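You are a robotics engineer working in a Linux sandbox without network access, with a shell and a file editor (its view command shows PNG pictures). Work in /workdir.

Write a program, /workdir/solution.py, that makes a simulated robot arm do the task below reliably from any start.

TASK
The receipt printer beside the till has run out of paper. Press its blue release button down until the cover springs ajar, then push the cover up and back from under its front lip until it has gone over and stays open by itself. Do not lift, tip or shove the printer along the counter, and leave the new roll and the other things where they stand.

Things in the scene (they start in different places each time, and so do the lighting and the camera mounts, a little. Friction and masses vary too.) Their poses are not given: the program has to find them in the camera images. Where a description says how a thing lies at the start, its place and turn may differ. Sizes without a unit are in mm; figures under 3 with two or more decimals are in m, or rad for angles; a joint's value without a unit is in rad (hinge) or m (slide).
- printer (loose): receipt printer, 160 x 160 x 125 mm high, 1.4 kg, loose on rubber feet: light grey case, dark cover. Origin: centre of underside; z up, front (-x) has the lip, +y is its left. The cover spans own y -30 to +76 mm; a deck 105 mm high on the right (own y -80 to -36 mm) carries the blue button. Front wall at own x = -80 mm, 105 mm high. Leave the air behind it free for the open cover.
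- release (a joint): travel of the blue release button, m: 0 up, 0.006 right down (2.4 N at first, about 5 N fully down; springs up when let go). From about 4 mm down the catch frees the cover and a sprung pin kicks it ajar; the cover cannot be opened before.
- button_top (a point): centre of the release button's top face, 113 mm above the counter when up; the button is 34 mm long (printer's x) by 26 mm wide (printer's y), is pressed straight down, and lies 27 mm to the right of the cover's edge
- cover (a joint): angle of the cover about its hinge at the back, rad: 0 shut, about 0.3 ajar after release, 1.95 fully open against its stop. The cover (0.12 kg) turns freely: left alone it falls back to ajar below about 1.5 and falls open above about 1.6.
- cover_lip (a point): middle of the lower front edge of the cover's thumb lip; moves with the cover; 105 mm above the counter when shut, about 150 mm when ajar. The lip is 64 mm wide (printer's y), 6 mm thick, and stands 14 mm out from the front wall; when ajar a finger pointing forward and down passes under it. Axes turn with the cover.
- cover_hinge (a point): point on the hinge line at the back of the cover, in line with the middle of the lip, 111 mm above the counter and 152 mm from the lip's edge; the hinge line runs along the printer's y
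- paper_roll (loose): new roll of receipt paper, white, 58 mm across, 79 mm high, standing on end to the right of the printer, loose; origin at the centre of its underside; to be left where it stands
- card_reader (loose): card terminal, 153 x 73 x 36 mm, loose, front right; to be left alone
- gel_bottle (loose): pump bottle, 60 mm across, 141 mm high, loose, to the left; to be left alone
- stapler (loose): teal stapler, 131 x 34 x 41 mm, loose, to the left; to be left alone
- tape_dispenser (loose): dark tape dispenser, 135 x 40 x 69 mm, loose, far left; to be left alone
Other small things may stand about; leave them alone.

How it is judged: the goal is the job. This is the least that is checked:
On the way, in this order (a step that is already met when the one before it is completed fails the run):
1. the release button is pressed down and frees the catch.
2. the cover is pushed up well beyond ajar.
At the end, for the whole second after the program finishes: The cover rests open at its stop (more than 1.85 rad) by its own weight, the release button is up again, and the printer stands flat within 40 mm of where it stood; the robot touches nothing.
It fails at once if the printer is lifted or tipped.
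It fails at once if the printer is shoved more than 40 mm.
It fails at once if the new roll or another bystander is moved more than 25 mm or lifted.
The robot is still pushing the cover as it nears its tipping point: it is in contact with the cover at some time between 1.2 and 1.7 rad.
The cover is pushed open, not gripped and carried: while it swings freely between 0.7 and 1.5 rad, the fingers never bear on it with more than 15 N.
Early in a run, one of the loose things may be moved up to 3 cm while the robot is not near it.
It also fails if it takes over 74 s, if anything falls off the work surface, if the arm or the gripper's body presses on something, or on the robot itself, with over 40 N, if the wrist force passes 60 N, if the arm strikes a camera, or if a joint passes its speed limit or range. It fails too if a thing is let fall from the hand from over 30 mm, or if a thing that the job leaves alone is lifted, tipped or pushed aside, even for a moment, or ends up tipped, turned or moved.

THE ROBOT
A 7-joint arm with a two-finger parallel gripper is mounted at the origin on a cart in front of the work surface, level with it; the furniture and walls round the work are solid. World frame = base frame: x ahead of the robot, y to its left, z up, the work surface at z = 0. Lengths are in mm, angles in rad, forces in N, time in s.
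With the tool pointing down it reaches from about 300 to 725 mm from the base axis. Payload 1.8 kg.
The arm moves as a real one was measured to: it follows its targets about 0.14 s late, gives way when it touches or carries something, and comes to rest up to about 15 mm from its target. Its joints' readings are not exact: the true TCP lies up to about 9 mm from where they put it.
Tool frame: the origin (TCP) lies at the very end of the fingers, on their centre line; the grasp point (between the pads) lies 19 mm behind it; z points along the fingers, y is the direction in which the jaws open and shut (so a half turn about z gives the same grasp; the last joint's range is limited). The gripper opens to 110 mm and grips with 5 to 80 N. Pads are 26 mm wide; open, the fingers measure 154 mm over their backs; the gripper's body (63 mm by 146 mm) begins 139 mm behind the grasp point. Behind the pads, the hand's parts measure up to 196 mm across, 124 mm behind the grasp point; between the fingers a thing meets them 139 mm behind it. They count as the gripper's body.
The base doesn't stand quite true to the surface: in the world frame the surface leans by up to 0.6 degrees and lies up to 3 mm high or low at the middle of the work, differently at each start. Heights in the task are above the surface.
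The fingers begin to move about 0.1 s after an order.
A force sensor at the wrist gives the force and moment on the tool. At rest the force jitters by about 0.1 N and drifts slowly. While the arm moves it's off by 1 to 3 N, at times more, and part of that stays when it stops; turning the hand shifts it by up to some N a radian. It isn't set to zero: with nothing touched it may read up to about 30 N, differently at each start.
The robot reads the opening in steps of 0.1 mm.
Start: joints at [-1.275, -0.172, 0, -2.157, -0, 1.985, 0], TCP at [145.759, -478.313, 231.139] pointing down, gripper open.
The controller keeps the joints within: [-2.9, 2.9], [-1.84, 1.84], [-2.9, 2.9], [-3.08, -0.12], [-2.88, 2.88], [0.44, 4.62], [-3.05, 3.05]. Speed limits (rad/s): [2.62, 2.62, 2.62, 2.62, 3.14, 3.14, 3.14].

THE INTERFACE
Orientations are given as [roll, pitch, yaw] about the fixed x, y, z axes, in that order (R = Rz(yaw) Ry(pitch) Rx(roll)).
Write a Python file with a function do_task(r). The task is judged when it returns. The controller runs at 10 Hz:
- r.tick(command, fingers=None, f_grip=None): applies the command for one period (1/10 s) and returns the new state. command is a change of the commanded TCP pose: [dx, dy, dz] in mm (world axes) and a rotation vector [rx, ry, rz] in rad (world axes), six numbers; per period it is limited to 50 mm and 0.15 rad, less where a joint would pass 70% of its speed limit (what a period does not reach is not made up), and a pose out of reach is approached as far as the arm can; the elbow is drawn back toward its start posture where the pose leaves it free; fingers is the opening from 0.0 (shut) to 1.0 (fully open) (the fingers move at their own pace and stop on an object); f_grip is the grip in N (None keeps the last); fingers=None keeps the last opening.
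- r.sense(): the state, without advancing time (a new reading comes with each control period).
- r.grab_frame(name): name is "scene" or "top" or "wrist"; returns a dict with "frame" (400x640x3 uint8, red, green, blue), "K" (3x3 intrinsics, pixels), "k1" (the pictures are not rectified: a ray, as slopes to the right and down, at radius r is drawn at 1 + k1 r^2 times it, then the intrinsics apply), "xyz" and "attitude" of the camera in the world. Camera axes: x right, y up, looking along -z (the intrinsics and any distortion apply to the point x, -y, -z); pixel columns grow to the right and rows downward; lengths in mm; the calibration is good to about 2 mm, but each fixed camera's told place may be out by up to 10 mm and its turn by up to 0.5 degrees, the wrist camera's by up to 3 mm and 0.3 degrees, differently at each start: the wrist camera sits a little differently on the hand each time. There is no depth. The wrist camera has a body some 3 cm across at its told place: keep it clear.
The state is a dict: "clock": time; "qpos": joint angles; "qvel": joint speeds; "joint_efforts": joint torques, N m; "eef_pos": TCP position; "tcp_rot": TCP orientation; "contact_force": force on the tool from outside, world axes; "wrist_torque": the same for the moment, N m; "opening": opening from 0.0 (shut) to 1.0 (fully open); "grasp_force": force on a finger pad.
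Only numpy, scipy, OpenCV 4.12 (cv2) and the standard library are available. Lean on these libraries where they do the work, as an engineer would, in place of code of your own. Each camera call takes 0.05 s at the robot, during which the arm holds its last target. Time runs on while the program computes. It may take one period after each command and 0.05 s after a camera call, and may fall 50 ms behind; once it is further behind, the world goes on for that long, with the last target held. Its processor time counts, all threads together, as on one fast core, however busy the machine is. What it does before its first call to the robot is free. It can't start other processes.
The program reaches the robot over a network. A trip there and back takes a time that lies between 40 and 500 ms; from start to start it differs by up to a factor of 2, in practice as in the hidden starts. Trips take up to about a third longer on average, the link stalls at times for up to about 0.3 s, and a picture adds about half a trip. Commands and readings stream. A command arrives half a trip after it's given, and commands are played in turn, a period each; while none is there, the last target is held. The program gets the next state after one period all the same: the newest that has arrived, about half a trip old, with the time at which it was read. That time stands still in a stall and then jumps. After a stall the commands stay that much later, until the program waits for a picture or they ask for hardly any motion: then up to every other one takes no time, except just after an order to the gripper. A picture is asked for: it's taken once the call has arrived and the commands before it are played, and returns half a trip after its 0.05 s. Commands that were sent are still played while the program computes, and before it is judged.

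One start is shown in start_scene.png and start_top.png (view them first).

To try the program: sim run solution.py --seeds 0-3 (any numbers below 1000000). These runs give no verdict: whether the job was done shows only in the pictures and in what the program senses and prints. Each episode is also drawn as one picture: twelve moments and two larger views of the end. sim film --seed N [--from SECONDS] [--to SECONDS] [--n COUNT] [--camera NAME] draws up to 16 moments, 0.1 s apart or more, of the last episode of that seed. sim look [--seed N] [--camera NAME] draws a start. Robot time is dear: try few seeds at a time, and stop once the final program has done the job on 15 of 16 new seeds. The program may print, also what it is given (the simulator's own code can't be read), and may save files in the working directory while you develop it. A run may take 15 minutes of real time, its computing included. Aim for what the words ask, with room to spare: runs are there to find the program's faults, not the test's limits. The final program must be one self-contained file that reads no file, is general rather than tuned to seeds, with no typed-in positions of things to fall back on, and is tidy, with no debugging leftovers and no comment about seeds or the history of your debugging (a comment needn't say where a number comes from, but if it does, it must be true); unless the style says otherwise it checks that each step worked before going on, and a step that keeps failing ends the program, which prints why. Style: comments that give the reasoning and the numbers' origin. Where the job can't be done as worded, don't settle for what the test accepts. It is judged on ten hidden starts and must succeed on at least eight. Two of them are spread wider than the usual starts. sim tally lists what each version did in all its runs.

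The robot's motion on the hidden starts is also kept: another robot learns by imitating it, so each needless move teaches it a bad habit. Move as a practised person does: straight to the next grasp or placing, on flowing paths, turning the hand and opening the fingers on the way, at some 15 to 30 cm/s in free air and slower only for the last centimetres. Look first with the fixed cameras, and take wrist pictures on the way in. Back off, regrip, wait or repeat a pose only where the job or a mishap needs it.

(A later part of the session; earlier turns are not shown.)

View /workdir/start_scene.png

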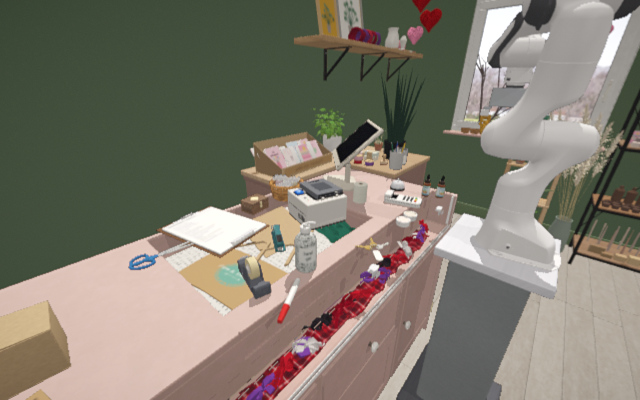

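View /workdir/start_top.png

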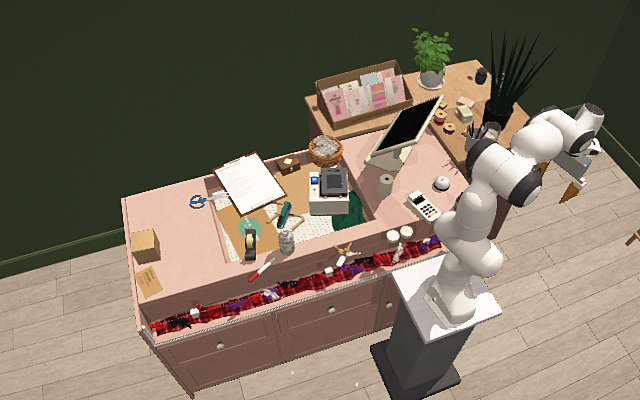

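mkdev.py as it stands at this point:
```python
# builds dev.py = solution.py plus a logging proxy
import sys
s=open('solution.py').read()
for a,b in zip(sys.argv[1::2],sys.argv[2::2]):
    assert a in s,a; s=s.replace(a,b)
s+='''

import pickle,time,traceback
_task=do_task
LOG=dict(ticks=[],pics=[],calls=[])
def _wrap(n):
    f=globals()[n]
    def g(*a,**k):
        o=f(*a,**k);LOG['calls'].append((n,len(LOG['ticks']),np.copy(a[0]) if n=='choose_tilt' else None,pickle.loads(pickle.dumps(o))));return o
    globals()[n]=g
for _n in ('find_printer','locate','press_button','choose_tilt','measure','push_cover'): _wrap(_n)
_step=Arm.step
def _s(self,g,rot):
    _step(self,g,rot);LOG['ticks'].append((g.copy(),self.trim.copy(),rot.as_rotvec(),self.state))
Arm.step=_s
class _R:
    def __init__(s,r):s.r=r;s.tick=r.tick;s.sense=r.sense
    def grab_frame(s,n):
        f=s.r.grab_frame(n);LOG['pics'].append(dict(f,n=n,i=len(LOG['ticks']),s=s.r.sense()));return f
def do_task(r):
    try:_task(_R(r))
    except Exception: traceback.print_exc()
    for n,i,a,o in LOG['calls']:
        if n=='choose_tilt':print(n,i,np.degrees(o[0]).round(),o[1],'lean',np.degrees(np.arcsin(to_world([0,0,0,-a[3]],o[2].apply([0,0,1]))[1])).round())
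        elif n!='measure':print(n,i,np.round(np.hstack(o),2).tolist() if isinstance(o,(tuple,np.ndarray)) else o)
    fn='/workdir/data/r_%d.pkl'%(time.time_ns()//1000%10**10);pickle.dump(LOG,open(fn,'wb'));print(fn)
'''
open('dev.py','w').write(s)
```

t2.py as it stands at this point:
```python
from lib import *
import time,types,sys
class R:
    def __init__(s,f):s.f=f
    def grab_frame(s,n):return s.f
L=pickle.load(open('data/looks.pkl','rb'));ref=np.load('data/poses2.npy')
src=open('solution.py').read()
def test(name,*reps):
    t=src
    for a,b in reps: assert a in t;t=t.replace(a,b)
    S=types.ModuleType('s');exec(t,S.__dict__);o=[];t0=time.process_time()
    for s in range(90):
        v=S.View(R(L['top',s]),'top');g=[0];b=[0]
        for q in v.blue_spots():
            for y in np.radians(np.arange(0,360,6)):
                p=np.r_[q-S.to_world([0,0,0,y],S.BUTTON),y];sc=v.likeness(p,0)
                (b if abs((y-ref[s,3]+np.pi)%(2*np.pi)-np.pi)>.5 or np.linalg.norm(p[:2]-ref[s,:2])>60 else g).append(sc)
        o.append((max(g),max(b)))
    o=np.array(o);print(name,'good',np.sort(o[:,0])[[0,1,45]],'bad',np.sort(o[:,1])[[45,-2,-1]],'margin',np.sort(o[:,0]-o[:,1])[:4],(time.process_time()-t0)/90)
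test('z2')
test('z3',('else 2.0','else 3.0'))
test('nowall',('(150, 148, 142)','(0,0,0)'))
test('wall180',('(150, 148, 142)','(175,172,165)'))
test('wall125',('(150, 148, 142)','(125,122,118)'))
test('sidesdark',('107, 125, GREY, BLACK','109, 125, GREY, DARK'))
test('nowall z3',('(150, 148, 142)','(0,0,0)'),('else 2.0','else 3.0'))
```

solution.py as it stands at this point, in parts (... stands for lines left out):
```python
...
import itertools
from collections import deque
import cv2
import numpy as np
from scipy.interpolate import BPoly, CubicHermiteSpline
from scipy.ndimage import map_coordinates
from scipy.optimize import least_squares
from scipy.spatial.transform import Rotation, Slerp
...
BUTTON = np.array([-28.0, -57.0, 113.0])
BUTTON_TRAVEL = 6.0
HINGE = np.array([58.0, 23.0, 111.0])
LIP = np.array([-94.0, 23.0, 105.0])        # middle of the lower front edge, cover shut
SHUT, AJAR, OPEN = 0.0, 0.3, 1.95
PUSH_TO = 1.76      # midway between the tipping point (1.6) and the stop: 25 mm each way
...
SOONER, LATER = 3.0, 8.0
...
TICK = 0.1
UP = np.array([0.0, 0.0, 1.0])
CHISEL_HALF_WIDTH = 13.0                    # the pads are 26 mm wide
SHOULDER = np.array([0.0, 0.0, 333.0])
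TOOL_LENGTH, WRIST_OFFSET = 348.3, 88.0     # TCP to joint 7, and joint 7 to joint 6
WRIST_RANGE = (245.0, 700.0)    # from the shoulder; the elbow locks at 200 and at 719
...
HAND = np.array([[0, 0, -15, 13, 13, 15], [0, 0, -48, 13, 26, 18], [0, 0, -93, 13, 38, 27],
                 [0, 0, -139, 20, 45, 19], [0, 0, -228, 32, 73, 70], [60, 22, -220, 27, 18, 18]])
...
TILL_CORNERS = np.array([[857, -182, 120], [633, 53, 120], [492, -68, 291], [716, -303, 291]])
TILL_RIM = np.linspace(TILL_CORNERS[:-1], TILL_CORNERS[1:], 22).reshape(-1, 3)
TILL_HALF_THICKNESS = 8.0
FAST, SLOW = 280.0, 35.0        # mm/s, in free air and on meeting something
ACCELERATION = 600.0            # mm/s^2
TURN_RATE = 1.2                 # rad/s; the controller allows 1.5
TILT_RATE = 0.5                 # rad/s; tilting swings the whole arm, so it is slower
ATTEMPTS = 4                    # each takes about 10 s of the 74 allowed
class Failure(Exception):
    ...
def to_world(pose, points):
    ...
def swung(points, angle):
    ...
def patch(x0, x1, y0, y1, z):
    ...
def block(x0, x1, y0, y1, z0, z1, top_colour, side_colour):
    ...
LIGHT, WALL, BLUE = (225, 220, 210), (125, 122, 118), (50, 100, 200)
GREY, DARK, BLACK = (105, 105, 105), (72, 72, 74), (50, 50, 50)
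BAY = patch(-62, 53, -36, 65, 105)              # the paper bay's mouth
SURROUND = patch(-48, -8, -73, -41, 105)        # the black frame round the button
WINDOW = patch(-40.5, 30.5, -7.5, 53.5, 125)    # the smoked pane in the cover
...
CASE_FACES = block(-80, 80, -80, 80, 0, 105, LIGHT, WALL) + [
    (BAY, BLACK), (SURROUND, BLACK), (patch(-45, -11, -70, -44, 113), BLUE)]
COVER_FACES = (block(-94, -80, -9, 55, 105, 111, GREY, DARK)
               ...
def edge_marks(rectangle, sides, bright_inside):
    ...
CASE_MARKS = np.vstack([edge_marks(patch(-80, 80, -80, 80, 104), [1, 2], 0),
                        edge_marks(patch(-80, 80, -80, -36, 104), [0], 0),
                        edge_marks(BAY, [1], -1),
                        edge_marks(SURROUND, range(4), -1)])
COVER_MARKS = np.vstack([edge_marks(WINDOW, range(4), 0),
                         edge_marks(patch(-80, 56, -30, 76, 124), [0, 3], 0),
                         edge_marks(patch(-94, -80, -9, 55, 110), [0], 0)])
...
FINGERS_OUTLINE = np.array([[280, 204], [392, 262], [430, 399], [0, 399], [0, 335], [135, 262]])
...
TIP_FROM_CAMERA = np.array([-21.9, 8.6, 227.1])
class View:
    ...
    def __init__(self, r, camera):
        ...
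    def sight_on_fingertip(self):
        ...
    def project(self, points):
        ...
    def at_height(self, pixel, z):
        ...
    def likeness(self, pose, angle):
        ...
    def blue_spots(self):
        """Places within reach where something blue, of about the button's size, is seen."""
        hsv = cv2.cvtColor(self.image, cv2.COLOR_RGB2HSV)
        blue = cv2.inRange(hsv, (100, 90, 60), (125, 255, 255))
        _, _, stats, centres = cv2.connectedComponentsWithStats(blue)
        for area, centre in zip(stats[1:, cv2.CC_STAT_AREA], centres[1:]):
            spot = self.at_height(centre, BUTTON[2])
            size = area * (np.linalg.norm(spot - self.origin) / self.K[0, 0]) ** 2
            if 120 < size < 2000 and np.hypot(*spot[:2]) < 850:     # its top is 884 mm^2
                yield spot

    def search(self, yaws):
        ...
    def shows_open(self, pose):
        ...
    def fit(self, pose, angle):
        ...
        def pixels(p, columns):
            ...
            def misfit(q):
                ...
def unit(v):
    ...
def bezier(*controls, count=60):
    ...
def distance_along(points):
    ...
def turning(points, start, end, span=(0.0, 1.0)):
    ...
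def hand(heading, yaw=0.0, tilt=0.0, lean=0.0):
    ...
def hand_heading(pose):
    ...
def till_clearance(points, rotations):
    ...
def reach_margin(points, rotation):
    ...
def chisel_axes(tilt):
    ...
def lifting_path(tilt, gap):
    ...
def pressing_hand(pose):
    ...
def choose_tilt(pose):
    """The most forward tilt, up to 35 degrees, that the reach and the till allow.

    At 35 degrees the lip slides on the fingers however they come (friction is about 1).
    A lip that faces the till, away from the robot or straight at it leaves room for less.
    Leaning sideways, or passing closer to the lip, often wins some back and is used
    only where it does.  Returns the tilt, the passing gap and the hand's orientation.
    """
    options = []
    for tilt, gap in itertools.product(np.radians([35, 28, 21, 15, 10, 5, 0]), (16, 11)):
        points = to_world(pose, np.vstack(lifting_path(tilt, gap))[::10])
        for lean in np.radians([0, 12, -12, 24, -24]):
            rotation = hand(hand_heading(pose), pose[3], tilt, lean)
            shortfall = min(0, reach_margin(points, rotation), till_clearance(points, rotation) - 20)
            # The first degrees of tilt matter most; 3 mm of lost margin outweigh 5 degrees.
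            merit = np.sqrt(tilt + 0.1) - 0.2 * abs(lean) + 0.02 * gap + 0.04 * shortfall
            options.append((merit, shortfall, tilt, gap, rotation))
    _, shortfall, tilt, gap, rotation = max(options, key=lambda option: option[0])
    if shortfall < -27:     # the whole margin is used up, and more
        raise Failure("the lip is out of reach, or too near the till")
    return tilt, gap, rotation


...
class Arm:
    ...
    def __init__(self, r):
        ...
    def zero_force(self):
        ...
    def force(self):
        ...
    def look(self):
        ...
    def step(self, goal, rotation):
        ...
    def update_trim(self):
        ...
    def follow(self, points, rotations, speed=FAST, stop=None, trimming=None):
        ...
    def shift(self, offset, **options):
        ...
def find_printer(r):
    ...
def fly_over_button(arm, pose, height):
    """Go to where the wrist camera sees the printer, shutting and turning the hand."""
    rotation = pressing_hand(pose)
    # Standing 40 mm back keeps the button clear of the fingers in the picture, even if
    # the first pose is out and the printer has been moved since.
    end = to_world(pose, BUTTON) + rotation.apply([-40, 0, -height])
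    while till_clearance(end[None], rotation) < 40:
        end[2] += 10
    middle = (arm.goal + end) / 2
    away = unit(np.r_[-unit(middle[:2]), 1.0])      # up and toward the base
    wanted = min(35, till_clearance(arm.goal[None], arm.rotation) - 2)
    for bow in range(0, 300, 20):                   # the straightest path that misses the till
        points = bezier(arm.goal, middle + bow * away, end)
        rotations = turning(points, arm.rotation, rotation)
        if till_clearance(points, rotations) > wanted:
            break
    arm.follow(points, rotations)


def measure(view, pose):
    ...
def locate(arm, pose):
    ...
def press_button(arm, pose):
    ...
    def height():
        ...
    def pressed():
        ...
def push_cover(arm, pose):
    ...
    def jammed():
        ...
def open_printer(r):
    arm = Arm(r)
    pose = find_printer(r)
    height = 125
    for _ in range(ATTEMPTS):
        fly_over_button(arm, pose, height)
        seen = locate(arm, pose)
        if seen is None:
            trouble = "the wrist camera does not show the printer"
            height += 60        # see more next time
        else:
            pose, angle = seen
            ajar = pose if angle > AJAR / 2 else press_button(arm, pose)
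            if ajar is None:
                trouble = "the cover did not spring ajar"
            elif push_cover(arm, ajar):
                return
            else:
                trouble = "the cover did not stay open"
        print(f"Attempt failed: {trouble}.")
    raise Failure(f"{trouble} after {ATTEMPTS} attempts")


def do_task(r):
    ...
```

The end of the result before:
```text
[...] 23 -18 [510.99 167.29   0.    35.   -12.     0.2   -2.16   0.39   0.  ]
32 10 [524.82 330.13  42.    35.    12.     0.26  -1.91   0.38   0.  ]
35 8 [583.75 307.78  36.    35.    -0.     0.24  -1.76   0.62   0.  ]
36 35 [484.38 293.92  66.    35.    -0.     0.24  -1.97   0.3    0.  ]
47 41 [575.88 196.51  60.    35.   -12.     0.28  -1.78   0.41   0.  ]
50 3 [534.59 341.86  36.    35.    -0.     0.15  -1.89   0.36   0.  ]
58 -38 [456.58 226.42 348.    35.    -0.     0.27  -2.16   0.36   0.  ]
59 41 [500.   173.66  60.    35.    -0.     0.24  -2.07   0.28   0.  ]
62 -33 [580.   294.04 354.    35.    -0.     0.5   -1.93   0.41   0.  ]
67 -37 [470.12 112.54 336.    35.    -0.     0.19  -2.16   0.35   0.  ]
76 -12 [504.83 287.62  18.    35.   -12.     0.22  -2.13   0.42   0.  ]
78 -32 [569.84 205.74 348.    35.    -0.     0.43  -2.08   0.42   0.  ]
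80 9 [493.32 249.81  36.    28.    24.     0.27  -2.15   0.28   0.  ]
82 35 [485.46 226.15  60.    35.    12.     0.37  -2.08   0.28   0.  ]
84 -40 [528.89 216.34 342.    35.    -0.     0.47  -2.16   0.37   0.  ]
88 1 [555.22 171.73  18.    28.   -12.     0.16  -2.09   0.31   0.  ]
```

```bash
cd /workdir; python3 - <<'E'
s=open('solution.py').read()
def rep(a,b):
    global s
    assert a in s,a;s=s.replace(a,b)
rep("        points = to_world(pose, np.vstack(lifting_path(tilt, gap))[::10])","        hook, sweep = lifting_path(tilt, gap)\n        points = to_world(pose, np.vstack([hook[::4], sweep[::24]]))")
rep("0.02 * gap + 0.04 * shortfall","0.015 * gap + 0.06 * shortfall");rep("3 mm of lost","2 mm of lost")
open('solution.py','w').write(s)
E
OMP_NUM_THREADS=1 python3 t3.py | awk '$0!~/^[0-9]/ || $1<90'; python3 mkdev.py; for s in 50 88 74; do sim run dev.py --seeds $s | grep -v drawn; done; python3 summ.py 8
```

```text
x y yaw tilt lean jmargin q4max speed ikerr turn till cover Tfly Tpush cpu
3 [519.28 262.02 222.    10.     0.     0.44  -0.91   0.72   0.     0.1  121.14  12.63   3.5    5.2    0.03  16.  ]
13 [464.84 300.89 192.    15.     0.     0.4   -1.04   0.6    0.     0.07 162.95  11.45   3.7    5.1    0.04  16.  ]
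24 [536.13 208.79 174.    15.     0.     0.51  -0.91   0.64   0.     0.06  89.29  11.45   3.5    5.1    0.06  16.  ]
35 [583.75 307.78  36.    35.    -0.     0.24  -1.76   0.62   0.     0.1   47.01   8.56   3.4    5.3    0.03  16.  ]
51 [517.28 142.05 126.     5.    12.     0.57  -1.68   0.26   0.     0.05   8.53  13.93   3.3    5.4    0.04  11.  ]
56 [551.46 179.91 204.    10.     0.     0.52  -0.91   0.7    0.     0.09  77.84  12.63   3.4    5.2    0.04  16.  ]
65 [501.78 297.59 210.    10.    12.     0.42  -0.9    0.64   0.     0.08 143.42  12.81   3.7    5.2    0.03  16.  ]
71 [498.71 301.74 198.    10.     0.     0.42  -0.98   0.62   0.     0.07 147.47  12.63   3.7    5.2    0.03  16.  ]
72 [530.1  155.38 150.    21.    12.     0.55  -0.8    0.59   0.     0.05   7.76  10.82   3.4    5.1    0.04  11.  ]
74 [507.81  91.67  60.    21.   -12.     0.17  -1.85   0.34   0.     0.12   3.01   8.27   3.6    5.1    0.04  11.  ]
77 [474.81 213.39 204.    15.     0.     0.43  -1.19   0.61   0.     0.09 135.73  11.45   3.4    5.1    0.05  16.  ]
[451.04  91.67   0.     5.   -24.     0.15  -2.16   0.24   0.     0.04   3.01   8.27   2.7    5.1    0.03  11.  ]
[607.13 365.93 354.    35.    24.     0.63  -0.8    0.72   0.     0.12 164.3   13.93   3.9    5.5    0.06  16.  ]
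(array([ 5., 10., 15., 21., 28., 35.]), array([ 1,  8,  9,  7,  6, 59])) (array([-24., -12.,  -0.,  12.,  24.]), array([ 5, 13, 43, 18, 11]))
seed 50: ran (13.75 s, 0.2 s of it while the program computed)
  peaks (forces smoothed over 0.04 s; joint_speed as a share of its limit): {'wrist_N': 15.52, 'joint_speed': 0.36}
  printed:
    The printer's cover stands open.
    find_printer 0 [515.03, 329.11, 0.0, 0.63]
    locate 34 [539.24, 337.92, 1.01, 0.64, 0.01]
    press_button 57 [537.85, 337.23, 1.68, 0.63]
    choose_tilt 57 35.0 16 lean -0.0
    push_cover 110 True
    /workdir/data/r_2400879909.pkl
1 run
seed 88: ran (13.44 s, 0.17 s of it while the program computed)
  peaks (forces smoothed over 0.04 s; joint_speed as a share of its limit): {'wrist_N': 15.57, 'joint_speed': 0.25}
  printed:
    The printer's cover stands open.
    find_printer 0 [561.19, 174.38, 0.0, 0.31]
    locate 30 [558.41, 163.93, 1.73, 0.32, 0.0]
    press_button 52 [558.44, 163.37, 2.8, 0.32]
    choose_tilt 52 28.0 16 lean 24.0
    push_cover 106 True
    /workdir/data/r_2431598322.pkl
1 run
seed 74: ran (13.67 s, 0.07 s of it while the program computed)
  peaks (forces smoothed over 0.04 s; joint_speed as a share of its limit): {'wrist_N': 16.27, 'joint_speed': 0.35}
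  printed:
    The printer's cover stands open.
    find_printer 0 [505.54, 60.54, 0.0, 1.05]
    locate 30 [513.07, 84.95, 2.43, 1.05, 0.03]
    press_button 57 [511.64, 84.83, 8.65, 1.05]
    choose_tilt 57 21.0 16 lean -12.0
    push_cover 109 True
    /workdir/data/r_2460501622.pkl
1 run
9909 pics 3 press [ 2.504 -4.694  0.   ] dz -0.6 ang 0.27 tilt 35 gap 22 depth 15 low 119 y 23 Fmax 2.8 end 1.71 till 101 q3 0.46 q4 -1.87 shift [4.06 8.7  0.  ] [0.31 0.31 0.56]
8322 pics 3 press [ 1.257 -1.635  0.   ] dz -1.5 ang 0.29 tilt 28 gap 19 depth 17 low 118 y 20 Fmax 2.7 end 1.74 till 43 q3 0.42 q4 -2.06 shift [-0.75 -0.72 -0.01] [0.57 0.59 0.84]
1622 pics 3 press [ 2.369 -6.79   0.   ] dz 4.1 ang 0.30 tilt 21 gap 16 depth 21 low 114 y 20 Fmax 4.5 end 1.72 till 2 q3 0.24 q4 -1.88 shift [-3.03 -1.18  0.02] [0.1  0.25 0.75]
```

```bash
cd /workdir; python3 - <<'E'
s=open('solution.py').read()
def rep(a,b):
    global s
    assert a in s,a;s=s.replace(a,b)
rep("    rotation = pressing_hand(pose)\n    # Standing","    rotation = hand(hand_heading(pose))\n    # Standing")
rep("    for _ in range(ATTEMPTS):","    for attempt in range(ATTEMPTS):")
rep("            ajar = pose if angle > AJAR / 2 else press_button(arm, pose)","            released = attempt > 0 and angle > AJAR / 2     # by an earlier press\n            ajar = pose if released else press_button(arm, pose)")
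rep("(100, 90, 60)","(100, 90, 45)")
open('solution.py','w').write(s)
E
sed -i '/^test(.z3/,$d' t2.py; OMP_NUM_THREADS=1 python3 t2.py; cat solution.py; awk 'length>100' solution.py
```

```text
z2 good [0.587 0.631 0.715] bad [0.281 0.415 0.428] margin [0.258 0.261 0.27  0.271] 0.17267444485555555
"""Open the receipt printer: press its release button, then push its cover over.

The shut fingers form a flat chisel, which does both jobs:
  1. The top camera finds the printer and the hand flies to just above the button.
  2. A wrist picture refines the pose; the chisel goes down until the button bottoms.
  3. A picture taken with the button held down confirms that the cover is ajar.
  4. The hand loops over the cover's corner, tilting on the way, slips under the lip
     and follows the lip's arc past the tipping point.
  5. The hand withdraws and a last picture confirms that the cover stays open.

Units are mm, rad, N and s.  A printer pose is [x, y, z, yaw] in the world.
"""
import itertools
from collections import deque

import cv2
import numpy as np
from scipy.interpolate import BPoly, CubicHermiteSpline
from scipy.ndimage import map_coordinates
from scipy.optimize import least_squares
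from scipy.spatial.transform import Rotation, Slerp

# ---- The printer, in its own frame.  Sizes are from the task sheet, except the button's
# and the hinge's x and the cover's markings, which were measured in wrist pictures.
BUTTON = np.array([-28.0, -57.0, 113.0])
BUTTON_TRAVEL = 6.0
HINGE = np.array([58.0, 23.0, 111.0])
LIP = np.array([-94.0, 23.0, 105.0])        # middle of the lower front edge, cover shut
SHUT, AJAR, OPEN = 0.0, 0.3, 1.95
PUSH_TO = 1.76      # midway between the tipping point (1.6) and the stop: 25 mm each way
# How much sooner or later than planned the fingers may meet the lip.  The camera is good
# to about 2 mm; the rest is the arm's friction, which makes it trail by 3 to 7 mm.
SOONER, LATER = 3.0, 8.0

# ---- The robot.  Link lengths are those of a Franka arm, checked against its readings.
TICK = 0.1
UP = np.array([0.0, 0.0, 1.0])
CHISEL_HALF_WIDTH = 13.0                    # the pads are 26 mm wide
SHOULDER = np.array([0.0, 0.0, 333.0])
TOOL_LENGTH, WRIST_OFFSET = 348.3, 88.0     # TCP to joint 7, and joint 7 to joint 6
WRIST_RANGE = (245.0, 700.0)    # from the shoulder; the elbow locks at 200 and at 719
# Boxes (centre, then half sizes; tool frame) round the shut fingers' wedge, their
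# holders, the gripper's body and the wrist camera.
HAND = np.array([[0, 0, -15, 13, 13, 15], [0, 0, -48, 13, 26, 18], [0, 0, -93, 13, 38, 27],
                 [0, 0, -139, 20, 45, 19], [0, 0, -228, 32, 73, 70], [60, 22, -220, 27, 18, 18]])

# ---- The till's screen is fixed furniture, and the only thing tall enough to meet the
# hand.  These are its corners, triangulated from camera pictures, and points on its rim.
TILL_CORNERS = np.array([[857, -182, 120], [633, 53, 120], [492, -68, 291], [716, -303, 291]])
TILL_RIM = np.linspace(TILL_CORNERS[:-1], TILL_CORNERS[1:], 22).reshape(-1, 3)
TILL_HALF_THICKNESS = 8.0

FAST, SLOW = 280.0, 35.0        # mm/s, in free air and on meeting something
ACCELERATION = 600.0            # mm/s^2
TURN_RATE = 1.2                 # rad/s; the controller allows 1.5
TILT_RATE = 0.5                 # rad/s; tilting swings the whole arm, so it is slower
ATTEMPTS = 4                    # each takes about 10 s of the 74 allowed


class Failure(Exception):
    """A step that cannot be completed; the text says why."""


def to_world(pose, points):
    c, s = np.cos(pose[3]), np.sin(pose[3])
    return np.asarray(points, float) @ np.array([[c, s, 0], [-s, c, 0], [0, 0, 1]]) + pose[:3]


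def swung(points, angle):
    """Points of the shut cover, turned about the hinge by `angle`."""
    c, s = np.cos(angle), np.sin(angle)
    return (np.asarray(points, float) - HINGE) @ np.array([[c, 0, -s], [0, 1, 0], [s, 0, c]]) + HINGE


# ======================================================================== seeing

def patch(x0, x1, y0, y1, z):
    """A level rectangle; its corners run anticlockwise seen from above."""
    return np.array([[x0, y0, z], [x1, y0, z], [x1, y1, z], [x0, y1, z]], float)


def block(x0, x1, y0, y1, z0, z1, top_colour, side_colour):
    """The six coloured faces of a box, each anticlockwise seen from outside."""
    lo, hi = patch(x0, x1, y0, y1, z0), patch(x0, x1, y0, y1, z1)
    sides = [np.array([lo[i - 1], lo[i], hi[i], hi[i - 1]]) for i in range(4)]
    return [(face, side_colour) for face in sides + [lo[::-1]]] + [(hi, top_colour)]


# Rough colours are enough, as pictures are compared by correlation.
LIGHT, WALL, BLUE = (225, 220, 210), (125, 122, 118), (50, 100, 200)
GREY, DARK, BLACK = (105, 105, 105), (72, 72, 74), (50, 50, 50)
BAY = patch(-62, 53, -36, 65, 105)              # the paper bay's mouth
SURROUND = patch(-48, -8, -73, -41, 105)        # the black frame round the button
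WINDOW = patch(-40.5, 30.5, -7.5, 53.5, 125)    # the smoked pane in the cover
# Faces are listed in the order they are painted for a camera above the printer.
CASE_FACES = block(-80, 80, -80, 80, 0, 105, LIGHT, WALL) + [
    (BAY, BLACK), (SURROUND, BLACK), (patch(-45, -11, -70, -44, 113), BLUE)]
COVER_FACES = (block(-94, -80, -9, 55, 105, 111, GREY, DARK)
               + block(-80, 56, -30, 76, 107, 125, GREY, BLACK) + [(WINDOW, DARK)])


def edge_marks(rectangle, sides, bright_inside):
    """Rows of [point, point 1 mm inside it, contrast sign], every 4 mm along some sides.

    Sides 0 to 3 of a patch are its front, right, back and left.  The sign is 0 where
    the background may be brighter or darker.
    """
    rows = []
    for side in sides:
        a, b = rectangle[side - 1], rectangle[side]
        length = np.linalg.norm(b - a)
        inward = np.cross([0, 0, 1], (b - a) / length)
        for along in np.arange(4, length - 3, 4):
            point = a + (b - a) * along / length
            rows.append([*point, *(point + inward), bright_inside])
    return np.array(rows)


CASE_MARKS = np.vstack([edge_marks(patch(-80, 80, -80, 80, 104), [1, 2], 0),
                        edge_marks(patch(-80, 80, -80, -36, 104), [0], 0),
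                        edge_marks(BAY, [1], -1),
                        edge_marks(SURROUND, range(4), -1)])
COVER_MARKS = np.vstack([edge_marks(WINDOW, range(4), 0),
                         edge_marks(patch(-80, 56, -30, 76, 124), [0, 3], 0),
                         edge_marks(patch(-94, -80, -9, 55, 110), [0], 0)])
# What the shut fingers hide in a wrist picture, with a margin of some 10 pixels.
FINGERS_OUTLINE = np.array([[280, 204], [392, 262], [430, 399], [0, 399], [0, 335], [135, 262]])

# The tip of the shut fingers as the wrist camera's told mount has it: right, down, ahead.
TIP_FROM_CAMERA = np.array([-21.9, 8.6, 227.1])


class View:
    """One picture with its calibration."""

    def __init__(self, r, camera):
        shot = r.grab_frame(camera)
        self.image, self.K, self.k1 = shot["frame"], np.asarray(shot["K"]), shot["k1"]
        self.origin = np.asarray(shot["xyz"], float)
        # Columns: right, down and forward, as OpenCV has them.
        self.axes = Rotation.from_euler("xyz", shot["attitude"]).as_matrix() * [1, -1, -1]
        self.clear = np.ones(self.image.shape[:2], np.uint8)
        if camera == "wrist":
            cv2.fillPoly(self.clear, [FINGERS_OUTLINE], 0)
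            self.sight_on_fingertip()
        # Copies for matching, in which the printer is about 100 pixels across.
        self.zoom = 0.5 if camera == "wrist" else 2.0
        self.zoomed = [cv2.resize(a, None, fx=self.zoom, fy=self.zoom) for a in (self.image, self.clear)]

    def sight_on_fingertip(self):
        """Cancel the mount's error, up to 4 mm, by where the fingertip is really seen."""
        u, v = (self.K @ TIP_FROM_CAMERA)[:2] / TIP_FROM_CAMERA[2]
        left, top = int(u) - 50, int(v) - 20
        crop = cv2.blur(self.image[top:top + 60, left:left + 100].astype(np.float32), (2, 2)) + 1
        tint = crop / crop.sum(2, keepdims=True)        # the same in light and in shade
        own = np.median(tint[45:, 40:60], axis=(0, 1))
        finger = (np.linalg.norm(tint - own, axis=2) < 0.06).astype(np.float32)
        # The fingers' outline falls away at 0.44 to the left of the tip and 0.6 to the right.
        rows, columns = np.mgrid[-10:30, -40:40]
        wedge = rows >= np.maximum(0, np.maximum(-0.44 * columns, 0.6 * columns) - 1.5)
        _, score, _, (dx, dy) = cv2.minMaxLoc(
            cv2.matchTemplate(finger, wedge.astype(np.float32), cv2.TM_CCOEFF_NORMED))
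        if score > 0.75:        # else the background has the fingers' colour
            miss = np.array([u - (left + 39.5 + dx), v - (top + 9 + dy)])
            self.origin = self.origin + self.axes[:, :2] @ miss * TIP_FROM_CAMERA[2] / self.K[0, 0]

    def project(self, points):
        local = (points - self.origin) @ self.axes
        slope = local[..., :2] / local[..., 2:]
        slope *= 1 + self.k1 * (slope ** 2).sum(-1, keepdims=True)
        return slope * np.diag(self.K)[:2] + self.K[:2, 2]

    def at_height(self, pixel, z):
        slope = cv2.undistortPoints(np.array([[pixel]], float), self.K, np.array([self.k1, 0, 0, 0]))
        ray = self.axes @ [*slope.ravel(), 1]
        return self.origin + ray * (z - self.origin[2]) / ray[2]

    def likeness(self, pose, angle):
        """Correlation between the picture and the printer model painted at this pose."""
        faces, colours = zip(*CASE_FACES, *[(swung(f, angle), c) for f, c in COVER_FACES])
        quads = (self.project(to_world(pose, faces)) + 0.5) * self.zoom - 0.5
        image, clear = self.zoomed
        lo = np.clip(quads.min((0, 1)).astype(int), 0, clear.shape[::-1])
        hi = np.clip(quads.max((0, 1)).astype(int) + 2, 0, clear.shape[::-1])
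        if (hi - lo).min() < 10:
            return 0.0
        window = np.s_[lo[1]:hi[1], lo[0]:hi[0]]
        model = np.zeros(image[window].shape, np.uint8)
        for quad, colour in zip(np.round((quads - lo) * 16).astype(np.int32), colours):
            if cv2.contourArea(quad, oriented=True) < 0:        # faces the camera
                cv2.fillConvexPoly(model, quad, colour, shift=4)
        shown = (model[..., 0] > 0) & (clear[window] > 0)
        if shown.sum() < 100:
            return 0.0
        return np.corrcoef(model[shown].ravel(), image[window][shown].ravel())[0, 1]

    def blue_spots(self):
        """Places within reach where something blue, of about the button's size, is seen."""
        hsv = cv2.cvtColor(self.image, cv2.COLOR_RGB2HSV)
        blue = cv2.inRange(hsv, (100, 90, 45), (125, 255, 255))
        _, _, stats, centres = cv2.connectedComponentsWithStats(blue)
        for area, centre in zip(stats[1:, cv2.CC_STAT_AREA], centres[1:]):
            spot = self.at_height(centre, BUTTON[2])
            size = area * (np.linalg.norm(spot - self.origin) / self.K[0, 0]) ** 2
            if 120 < size < 2000 and np.hypot(*spot[:2]) < 850:     # its top is 884 mm^2
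                yield spot

    def search(self, yaws):
        """Turn the model about each blue spot; return the best (likeness, pose)."""
        found = []
        for spot, yaw in itertools.product(self.blue_spots(), yaws):
            pose = np.r_[spot - to_world([0, 0, 0, yaw], BUTTON), yaw]
            found.append((self.likeness(pose, SHUT), pose))
        return max(found, key=lambda f: f[0], default=(0.0, None))

    def shows_open(self, pose):
        """Left alone, the cover can only be shut, ajar or open: is it most like the last?"""
        return self.likeness(pose, OPEN) > max(self.likeness(pose, SHUT), self.likeness(pose, AJAR))

    def fit(self, pose, angle):
        """Pull the model's edges onto the picture's; return the pose and the cover angle.

        Also returns the share of the visible edge marks that ended up on an edge.
        """
        grey = cv2.GaussianBlur(cv2.cvtColor(self.image, cv2.COLOR_RGB2GRAY).astype(float), (0, 0), 0.8)
        shade = np.log(grey + 20)       # so that edges in shadow count as much as lit ones
        signs = np.r_[CASE_MARKS[:, 6], COVER_MARKS[:, 6]]

        def pixels(p, columns):
            marks = np.vstack([CASE_MARKS[:, columns], swung(COVER_MARKS[:, columns], p[4])])
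            return self.project(to_world(p, marks))

        start = p = np.r_[pose, angle]
        # A weak pull toward the first guess holds whatever the edges leave undetermined.
        doubt = np.array([10, 10, 3, 0.1, 0.05])
        for reach in (9, 5, 3):         # pixels searched to either side of each mark
            at = pixels(p, np.s_[:3])
            inward = pixels(p, np.s_[3:6]) - at
            inward /= np.linalg.norm(inward, axis=1, keepdims=True)
            steps = np.arange(-reach, reach + 0.1, 0.5)
            lines = (at[:, None] + steps[:, None] * inward[:, None]).T[::-1]
            visible = map_coordinates(self.clear, lines, order=0).all(0)
            rise = np.gradient(map_coordinates(shade, lines, order=1), axis=0)
            rise = np.where(signs == 0, abs(rise), rise * signs)
            used = visible & (rise.max(0) > 0.012)      # about three times the pixel noise
            edge = at + steps[rise.argmax(0), None] * inward

            def misfit(q):
                gaps = ((pixels(q, np.s_[:3]) - edge) * inward).sum(1)
                return np.r_[gaps[used], (q - start) / doubt]

            result = least_squares(misfit, p, x_scale=doubt, loss="cauchy", f_scale=reach / 5,
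                                   ftol=1e-3, max_nfev=8)
            p = result.x
        return p[:4], p[4], (abs(result.fun[:-5]) < 1.5).sum() / max(visible.sum(), 40)


# ======================================================================== planning

def unit(v):
    return v / np.linalg.norm(v, axis=-1, keepdims=True)


def bezier(*controls, count=60):
    return BPoly(np.array(controls, float)[:, None], [0, 1])(np.linspace(0, 1, count))


def distance_along(points):
    return np.r_[0, np.linalg.norm(np.diff(points, axis=0), axis=1).cumsum()]


def turning(points, start, end, span=(0.0, 1.0)):
    """Hand orientations along a path, easing from `start` to `end` over a share of it."""
    run = distance_along(points)
    u = np.interp(run / run[-1], span, (0, 1))
    return Slerp([0, 1], Rotation.concatenate([start, end]))(np.clip(u * u * (3 - 2 * u), 0, 1))


def hand(heading, yaw=0.0, tilt=0.0, lean=0.0):
    """Fingers pointing down, then leant to the printer's side and tilted to its back."""
    printer = Rotation.from_euler("z", yaw)
    return (printer * Rotation.from_euler("xy", [lean, -tilt]) * printer.inv()
            * Rotation.from_euler("xz", [np.pi, heading]))


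def hand_heading(pose):
    """The hand's yaw that lays the chisel's flat side along the lip.

    Of the two that do, take the one that keeps the last joint well inside its range
    and is the smaller turn from the start.
    """
    favourite = min(np.arctan2(pose[1], pose[0]) - 0.5, 0.1)
    return favourite + (pose[3] - favourite + np.pi / 2) % np.pi - np.pi / 2


def till_clearance(points, rotations):
    """The least distance between the hand and the till's screen along a path."""
< truncated lines 299-316 >
...tilt)
    return np.array([s, 0, -c]), np.array([c, 0, s])


def lifting_path(tilt, gap):
    """TCP paths in the printer's frame: the hook under the lip, and the sweep after it.

    The chisel's side bears on the lip's lower edge, with the tip 15 mm or more beyond.
    The fingers grip well, so a push flatter than the lip's own arc would stick, drive
    the cover into its hinge and tip the printer, which takes only about 8 N up there.
    Hence the sweep is laid out for the latest meeting with the lip, and the hook rises
    into it along its tangent from the soonest.  Wherever the lip really is, it is met
    from below and friction helps to lift it.
    """
    along, out = chisel_axes(tilt)
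    sweep = []
    for angle in np.linspace(AJAR, PUSH_TO - LATER / np.linalg.norm(LIP - HINGE), 50):
        # Once the cover leans past the fingers, the tip itself pushes on its underside.
        inward, _ = chisel_axes(min(tilt, np.pi / 2 - angle))
        sweep.append(swung(LIP, angle) + 15 * inward + (LATER - CHISEL_HALF_WIDTH) * out)
    rise = unit(sweep[1] - sweep[0])
    foot = sweep[0] - rise * (SOONER + LATER) / (rise @ out)
    # On the way down the fingers pass the lip `gap` off, pointing where they go.
    entry = sweep[0] - (LATER + gap) * out - 28 * along
    turn = entry + along * ((foot - entry) @ along)
    hook = np.vstack([np.linspace(entry, turn, 14)[:-1],
                      bezier(turn, turn + 4 * along, foot - 4 * rise, foot, count=14)[:-1],
                      np.linspace(foot, sweep[0], 8)[:-1]])
    return hook, np.array(sweep)


def pressing_hand(pose):
    """Upright and already turned for the lip, unless the fingers would graze the till."""
    bottom = to_world(pose, [BUTTON - [0, 0, BUTTON_TRAVEL]])
    options = [hand(hand_heading(pose) + turn) for turn in (0, 0.4, -0.4, 0.8, -0.8, 1.2, -1.2)]
    return max(options, key=lambda rotation: min(till_clearance(bottom, rotation), 12))


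def choose_tilt(pose):
    """The most forward tilt, up to 35 degrees, that the reach and the till allow.

    At 35 degrees the lip slides on the fingers however they come (friction is about 1).
    A lip that faces the till, away from the robot or straight at it leaves room for less.
    Leaning sideways, or passing closer to the lip, often wins some back and is used
    only where it does.  Returns the tilt, the passing gap and the hand's orientation.
    """
    options = []
    for tilt, gap in itertools.product(np.radians([35, 28, 21, 15, 10, 5, 0]), (16, 11)):
        hook, sweep = lifting_path(tilt, gap)
        points = to_world(pose, np.vstack([hook[::4], sweep[::24]]))
        for lean in np.radians([0, 12, -12, 24, -24]):
            rotation = hand(hand_heading(pose), pose[3], tilt, lean)
            shortfall = min(0, reach_margin(points, rotation), till_clearance(points, rotation) - 20)
            # The first degrees of tilt matter most; 2 mm of lost margin outweigh 5 degrees.
            merit = np.sqrt(tilt + 0.1) - 0.2 * abs(lean) + 0.015 * gap + 0.06 * shortfall
            options.append((merit, shortfall, tilt, gap, rotation))
    _, shortfall, tilt, gap, rotation = max(options, key=lambda option: option[0])
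    if shortfall < -27:     # the whole margin is used up, and more
        raise Failure("the lip is out of reach, or too near the till")
    return tilt, gap, rotation


# ======================================================================== moving

class Arm:
    """Streams paths to the robot and trims out the arm's steady following error."""

    def __init__(self, r):
        self.r = r
        self.state = r.sense()
        self.goal = self.sent = np.array(self.state["eef_pos"], float)
        self.rotation = Rotation.from_euler("xyz", self.state["tcp_rot"])
        self.trim = np.zeros(3)
        self.zero_force()
        self.gripper_order = {"fingers": 0.0, "f_grip": 20}     # goes with the first step
        # The arm's lag and the link's delay together stay under 12 periods.
        self.recent = deque([np.r_[self.goal, self.trim]] * 13, maxlen=13)
        self.delay = 4.0        # in periods; refined on every fast move

    def zero_force(self):
        self.unloaded = np.array(self.state["contact_force"], float)

    def force(self):
        return self.state["contact_force"] - self.unloaded

    def look(self):
        view = View(self.r, "wrist")
        self.state = self.r.sense()
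        self.recent.extend([self.recent[-1]] * 3)       # the target was held meanwhile
        return view

    def step(self, goal, rotation):
        target = goal + self.trim
        turn = (rotation * self.rotation.inv()).as_rotvec()
        self.state = self.r.tick(np.r_[target - self.sent, turn], **self.gripper_order)
        self.gripper_order = {}
        self.goal, self.sent, self.rotation = goal, target, rotation
        self.recent.append(np.r_[goal, self.trim])

    def update_trim(self):
        """Compare the reading with the point of the recent path that it belongs to.

        Taking the trim that was in force at that point into account keeps the same error
        from being corrected twice.  At speed the error is mostly lag, which is gone by
        the time the arm slows down, so fast stretches only serve to measure the delay.
        """
        recent = np.array(self.recent)[::-1]
        ages = np.arange(0, 12, 0.05)
        then = np.column_stack([np.interp(ages, range(13), column) for column in recent.T])
        errors = then[:, :3] - self.state["eef_pos"]
        match = (np.linalg.norm(errors, axis=1) + 1.5 * abs(ages - self.delay)).argmin()
        lead_up = recent[int(ages[match]):][:3, :3]
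        speed = distance_along(lead_up)[-1] / (len(lead_up) - 1) / TICK
        if speed > 150:
            self.delay += 0.2 * (ages[match] - self.delay)
        needed = np.clip(then[match, 3:] + errors[match], -18, 18)
        self.trim = self.trim + np.interp(speed, [50, 110], [0.4, 0]) * (needed - self.trim)

    def follow(self, points, rotations, speed=FAST, stop=None, trimming=None):
        """Run along a path from rest to rest; return False if `stop()` cut it short."""
        run = distance_along(points)
        ds = np.diff(run)
        bend = np.linalg.norm(np.gradient(unit(np.gradient(points, run, axis=0)), run, axis=0), axis=1)
        turn = abs(np.gradient((rotations * rotations[0].inv()).magnitude(), run))
        tilt = np.linalg.norm(np.gradient(rotations.apply([0, 0, 1]), run, axis=0), axis=1)
        v = 1 / np.maximum.reduce([np.ones_like(run) / speed, np.sqrt(bend / ACCELERATION),
                                   turn / TURN_RATE, tilt / TILT_RATE])
        v[[0, -1]] = 0
        # No point is passed faster than allows braking to, or starting from, any other.
        v = np.sqrt((v ** 2 + 2 * ACCELERATION * abs(run[:, None] - run)).min(1))
        times = np.r_[0, (2 * ds / (v[:-1] + v[1:])).cumsum()]
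        clock = np.linspace(0, times[-1], int(np.ceil(times[-1] / TICK)) + 1)[1:]
        orientation = Slerp(run, rotations)
        for s in np.clip(CubicHermiteSpline(times, run, v)(clock), 0, run[-1]):
            self.step(np.array([np.interp(s, run, axis) for axis in points.T]), orientation(s))
            if stop and stop():
                return False
            if trimming is None or trimming():
                self.update_trim()
        return True

    def shift(self, offset, **options):
        """A straight move with the hand's orientation kept."""
        points = np.linspace(self.goal, self.goal + offset, 20)
        return self.follow(points, turning(points, self.rotation, self.rotation), **options)


# ======================================================================== the job

def find_printer(r):
    """A first pose from the fixed cameras, good to about 25 mm and 6 degrees."""
    for camera in ("top", "scene", "top"):
        likeness, pose = View(r, camera).search(np.radians(np.arange(0, 360, 6)))
        if likeness > 0.48:     # the printer scores 0.58 or more, other things up to 0.43
            return pose
    raise Failure("the fixed cameras do not show the printer")


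def fly_over_button(arm, pose, height):
    """Go to where the wrist camera sees the printer, shutting and turning the hand."""
    rotation = hand(hand_heading(pose))
    # Standing 40 mm back keeps the button clear of the fingers in the picture, even if
    # the first pose is out and the printer has been moved since.
    end = to_world(pose, BUTTON) + rotation.apply([-40, 0, -height])
    while till_clearance(end[None], rotation) < 40:
        end[2] += 10
    middle = (arm.goal + end) / 2
    away = unit(np.r_[-unit(middle[:2]), 1.0])      # up and toward the base
    wanted = min(35, till_clearance(arm.goal[None], arm.rotation) - 2)
    for bow in range(0, 300, 20):                   # the straightest path that misses the till
        points = bezier(arm.goal, middle + bow * away, end)
        rotations = turning(points, arm.rotation, rotation)
        if till_clearance(points, rotations) > wanted:
            break
    arm.follow(points, rotations)


def measure(view, pose):
    """Fit the model from several cover angles; return (pose, angle), or None."""
    fits = [view.fit(pose, angle) for angle in (SHUT, 0.6 * AJAR, AJAR)]
    pose, angle, share = max(fits, key=lambda fit: fit[2])
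    return (pose, angle) if share > 0.5 else None       # good fits reach 0.65 to 0.95


def locate(arm, pose):
    """The printer's pose and its cover's angle from a wrist picture, or None."""
    view = arm.look()
    arm.zero_force()        # the hand is at rest in free air, turned as it will work
    if arm.state["opening"] > 0.05:
        raise Failure("the fingers did not shut")
    for turns in (np.arange(-15, 16, 3), np.arange(0, 360, 4)):
        likeness, guess = view.search(pose[3] + np.radians(turns))
        seen = measure(view, guess) if likeness > 0.4 else None
        if seen:
            return seen
    return None


def press_button(arm, pose):
    """Press until the cover is seen ajar; return the printer's pose then, or None."""
    # Aiming 3 mm outboard leaves the springing cover some 9 mm beside the fingers.
    top = to_world(pose, BUTTON + [0, -3, 0])
    # The arm gives about 1.4 mm a newton, so the target has to go well below the button.
    points = np.vstack([bezier(arm.goal, [*top[:2], arm.goal[2] - 35], top + 60 * UP, top + 25 * UP),
                        np.linspace(top + 24 * UP, top - 32 * UP, 28)])
    speed = np.interp(points[:, 2] - top[2], [8, 70], [SLOW, 200])
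    free_air = deque([0.0], maxlen=5)

    def height():
        return arm.state["eef_pos"][2] - top[2]

    def pressed():
        push = arm.force()[2]
        if height() > 7:        # not there yet: track the sensor's drift, mind collisions
            free_air.append(push)
            return push > 10
        # The button bottoms at 5 N; commands already on their way then add 5 to 10 N.
        return push - np.median(free_air) > 4.5

    arm.follow(points, turning(points, arm.rotation, pressing_hand(pose), (0, 0.6)),
               speed, stop=pressed, trimming=lambda: height() > 7)
    for last_try in (False, True):
        seen = measure(arm.look(), pose)
        # The cover may still be bouncing on its pin, but shut it reads under 0.05.
        if seen and seen[1] > 0.12:
            pose = seen[0]
            if abs(height() + BUTTON_TRAVEL) < 10:      # touch gives height better than sight
                pose[2] = arm.state["eef_pos"][2] - (BUTTON[2] - BUTTON_TRAVEL)
            return pose
        if last_try or arm.force()[2] > 20:
            break
        arm.shift(-6 * UP, speed=SLOW, trimming=lambda: False)
    arm.shift(60 * UP)
    return None


def push_cover(arm, pose):
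    """Loop over to the lip, hook under it and sweep; return whether it stays open."""
    tilt, gap, rotation = choose_tilt(pose)
    along, out = (to_world([0, 0, 0, pose[3]], axis) for axis in chisel_axes(tilt))
    hook, sweep = (to_world(pose, part) for part in lifting_path(tilt, gap))
    # The loop leaves the button straight up and clears the cover's corner, 166 mm high.
    crest = [*arm.goal[:2], max(arm.goal[2] - 30, pose[2] + 215)]
    loop = bezier(arm.goal, crest, hook[0] - 55 * along, hook[0])[:-1]
    points = np.vstack([loop, hook, sweep])
    # At 180 mm/s the cover has too little momentum to run ahead of the fingers.
    speed = np.r_[np.full(len(loop), 220), np.linspace(90, SLOW, len(hook)),
                  np.interp(np.linspace(0, 1, len(sweep)), [0, 0.3], [SLOW, 180])]
    run = distance_along(points)
    rotations = turning(points, arm.rotation, rotation, run[[12, len(loop)]] / run[-1])
    loads = deque([0.0], maxlen=2)

    def jammed():
        # The cover takes under 3 N and the moving sensor is out by as much again.
        # Near the button, the readings still hold the press.
        if np.linalg.norm(arm.state["eef_pos"] - to_world(pose, BUTTON)) > 30:
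            loads.append(np.linalg.norm(arm.force()))
        return min(loads) > 8

    swept = arm.follow(points, rotations, speed, stop=jammed)
    arm.shift(-25 * out - 30 * along if swept else -80 * along, speed=200)
    return arm.look().shows_open(pose)


def open_printer(r):
    arm = Arm(r)
    pose = find_printer(r)
    height = 125
    for attempt in range(ATTEMPTS):
        fly_over_button(arm, pose, height)
        seen = locate(arm, pose)
        if seen is None:
            trouble = "the wrist camera does not show the printer"
            height += 60        # see more next time
        else:
            pose, angle = seen
            released = attempt > 0 and angle > AJAR / 2     # by an earlier press
            ajar = pose if released else press_button(arm, pose)
            if ajar is None:
                trouble = "the cover did not spring ajar"
            elif push_cover(arm, ajar):
                return
            else:
                trouble = "the cover did not stay open"
        print(f"Attempt failed: {trouble}.")
    raise Failure(f"{trouble} after {ATTEMPTS} attempts")


def do_task(r):
    try:
        open_printer(r)
        print("The printer's cover stands open.")
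    except Failure as why:
        print(f"Stopped: {why}.")
    return (np.asarray(points, float) - HINGE) @ np.array([[c, 0, -s], [0, 1, 0], [s, 0, c]]) + HINGE
        self.zoomed = [cv2.resize(a, None, fx=self.zoom, fy=self.zoom) for a in (self.image, self.clear)]
        slope = cv2.undistortPoints(np.array([[pixel]], float), self.K, np.array([self.k1, 0, 0, 0]))
        grey = cv2.GaussianBlur(cv2.cvtColor(self.image, cv2.COLOR_RGB2GRAY).astype(float), (0, 0), 0.8)
            shortfall = min(0, reach_margin(points, rotation), till_clearance(points, rotation) - 20)
        bend = np.linalg.norm(np.gradient(unit(np.gradient(points, run, axis=0)), run, axis=0), axis=1)
    points = np.vstack([bezier(arm.goal, [*top[:2], arm.goal[2] - 35], top + 60 * UP, top + 25 * UP),
```

```bash
cd /workdir; python3 - <<'E'
s=open('solution.py').read()
def rep(a,b):
    global s
    assert a in s,a;s=s.replace(a,b)
rep('''Sizes are from the task sheet, except the button's
# and the hinge's x and the cover's markings, which were measured in wrist pictures.''','''Sizes are from the task sheet; the button's place
# along x and the details of the picture model further down were measured in wrist pictures.''')
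rep('''is fixed furniture, and the only thing tall enough to meet the
# hand.  These are its corners, triangulated from camera pictures, and points on its rim.''','''is fixed furniture, and the one thing near the printer that rises
# well above it.  It serves only as a keep-out: its corners, triangulated from camera
# pictures, and points along the three sides that face the arm's paths.''')
rep("    return (np.asarray(points, float) - HINGE) @ np.array([[c, 0, -s], [0, 1, 0], [s, 0, c]]) + HINGE","    return (points - HINGE) @ np.array([[c, 0, -s], [0, 1, 0], [s, 0, c]]) + HINGE")
rep("fy=self.zoom) for a in","fy=self.zoom)\n                       for a in")
rep("        slope = cv2.undistortPoints(np.array([[pixel]], float), self.K, np.array([self.k1, 0, 0, 0]))","        distortion = np.array([self.k1, 0, 0, 0])\n        slope = cv2.undistortPoints(np.array([[pixel]], float), self.K, distortion)")
rep('''        grey = cv2.GaussianBlur(cv2.cvtColor(self.image, cv2.COLOR_RGB2GRAY).astype(float), (0, 0), 0.8)
        shade = np.log(grey + 20)       # so that edges in shadow count as much as lit ones
''','''        grey = cv2.cvtColor(self.image, cv2.COLOR_RGB2GRAY).astype(float)
        # The logarithm makes edges in shadow count as much as lit ones.
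        shade = np.log(cv2.GaussianBlur(grey, (0, 0), 0.8) + 20)
''')
rep("# about three times the pixel noise","# a faint edge at least")
rep("            shortfall = min(0, reach_margin(points, rotation), till_clearance(points, rotation) - 20)","            shortfall = min(0, reach_margin(points, rotation),\n                            till_clearance(points, rotation) - 20)")
rep("        bend = np.linalg.norm(np.gradient(unit(np.gradient(points, run, axis=0)), run, axis=0), axis=1)","        tangent = unit(np.gradient(points, run, axis=0))\n        bend = np.linalg.norm(np.gradient(tangent, run, axis=0), axis=1)")
rep('''    # The arm gives about 1.4 mm a newton, so the target has to go well below the button.
    points = np.vstack([bezier(arm.goal, [*top[:2], arm.goal[2] - 35], top + 60 * UP, top + 25 * UP),
                        np.linspace(top + 24 * UP, top - 32 * UP, 28)])
''','''    curve = bezier(arm.goal, [*top[:2], arm.goal[2] - 35], top + 60 * UP, top + 25 * UP)
    # The arm gives about 1.4 mm a newton, so the target has to go well below the button.
    points = np.vstack([curve, np.linspace(top + 24 * UP, top - 32 * UP, 28)])
''')
rep("# The cover takes under 3 N and the moving sensor is out by as much again.","# The moving sensor is out by up to 3 N, and a sticking lip briefly reads up to 6.")
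rep("# good fits reach 0.65 to 0.95","# good fits reach 0.65 or more")
rep("if shortfall < -27:     # the whole margin is used up, and more","if shortfall < -27:     # 7 mm into the till, or 8 mm beyond the straight arm's reach")
rep(", 204], [392, 262], [430, 399], [0, 399], [0, 335], [135, 262]])\n\n",", 204], [392, 262], [430, 399], [0, 399], [0, 335], [135, 262]])\n")
open('solution.py','w').write(s)
E
awk 'length>100' solution.py; OMP_NUM_THREADS=1 python3 t3.py | tail -3; sim run solution.py --seeds 1000-1007 | tee run1.txt
```

```text
[451.04  91.67   0.     5.   -24.     0.15  -2.16   0.24   0.     0.04  -4.28   8.33   2.7    5.1    0.04  11.  ]
[607.13 365.93 354.    35.    24.     0.63  -0.8    0.72   0.     0.12 164.3   13.93   3.9    5.5    0.05  16.  ]
(array([ 5., 10., 15., 21., 28., 35.]), array([ 1,  8,  9,  7,  6, 59])) (array([-24., -12.,  -0.,  12.,  24.]), array([ 5, 13, 43, 18, 11]))
seed 1000: ran (13.23 s, 0.05 s of it while the program computed)
  peaks (forces smoothed over 0.04 s; joint_speed as a share of its limit): {'wrist_N': 15.83, 'joint_speed': 0.31}
  printed:
    The printer's cover stands open.
seed 1001: ran (13.56 s, 0.17 s of it while the program computed)
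  peaks (forces smoothed over 0.04 s; joint_speed as a share of its limit): {'wrist_N': 14.41, 'joint_speed': 0.25}
  printed:
    The printer's cover stands open.
seed 1002: ran (13.52 s, 0.12 s of it while the program computed)
  peaks (forces smoothed over 0.04 s; joint_speed as a share of its limit): {'wrist_N': 14.55, 'joint_speed': 0.36}
  printed:
    The printer's cover stands open.
seed 1003: ran (14.31 s, 0.22 s of it while the program computed)
  peaks (forces smoothed over 0.04 s; joint_speed as a share of its limit): {'wrist_N': 18.65, 'joint_speed': 0.23}
  printed:
    The printer's cover stands open.
seed 1004: ran (13.2 s, 0.12 s of it while the program computed)
  peaks (forces smoothed over 0.04 s; joint_speed as a share of its limit): {'wrist_N': 14.62, 'joint_speed': 0.33}
  printed:
    The printer's cover stands open.
seed 1005: ran (15.35 s, 0.26 s of it while the program computed)
  peaks (forces smoothed over 0.04 s; joint_speed as a share of its limit): {'wrist_N': 13.7, 'joint_speed': 0.29}
  printed:
    Attempt failed: the wrist camera does not show the printer.
    The printer's cover stands open.
seed 1006: ran (13.41 s, 0.12 s of it while the program computed)
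  peaks (forces smoothed over 0.04 s; joint_speed as a share of its limit): {'wrist_N': 13.53, 'joint_speed': 0.49}
  printed:
    The printer's cover stands open.
seed 1007: ran (13.93 s, 0.08 s of it while the program computed)
  peaks (forces smoothed over 0.04 s; joint_speed as a share of its limit): {'wrist_N': 16.95, 'joint_speed': 0.37}
  printed:
    The printer's cover stands open.
seed 1000 drawn, picture: /workdir/pics/film_23_1000.png
seed 1001 drawn, picture: /workdir/pics/film_23_1001.png
seed 1002 drawn, picture: /workdir/pics/film_23_1002.png
seed 1003 drawn, picture: /workdir/pics/film_23_1003.png
seed 1004 drawn, picture: /workdir/pics/film_23_1004.png
seed 1005 drawn, picture: /workdir/pics/film_23_1005.png
seed 1006 drawn, picture: /workdir/pics/film_23_1006.png
seed 1007 drawn, picture: /workdir/pics/film_23_1007.png
8 run
```

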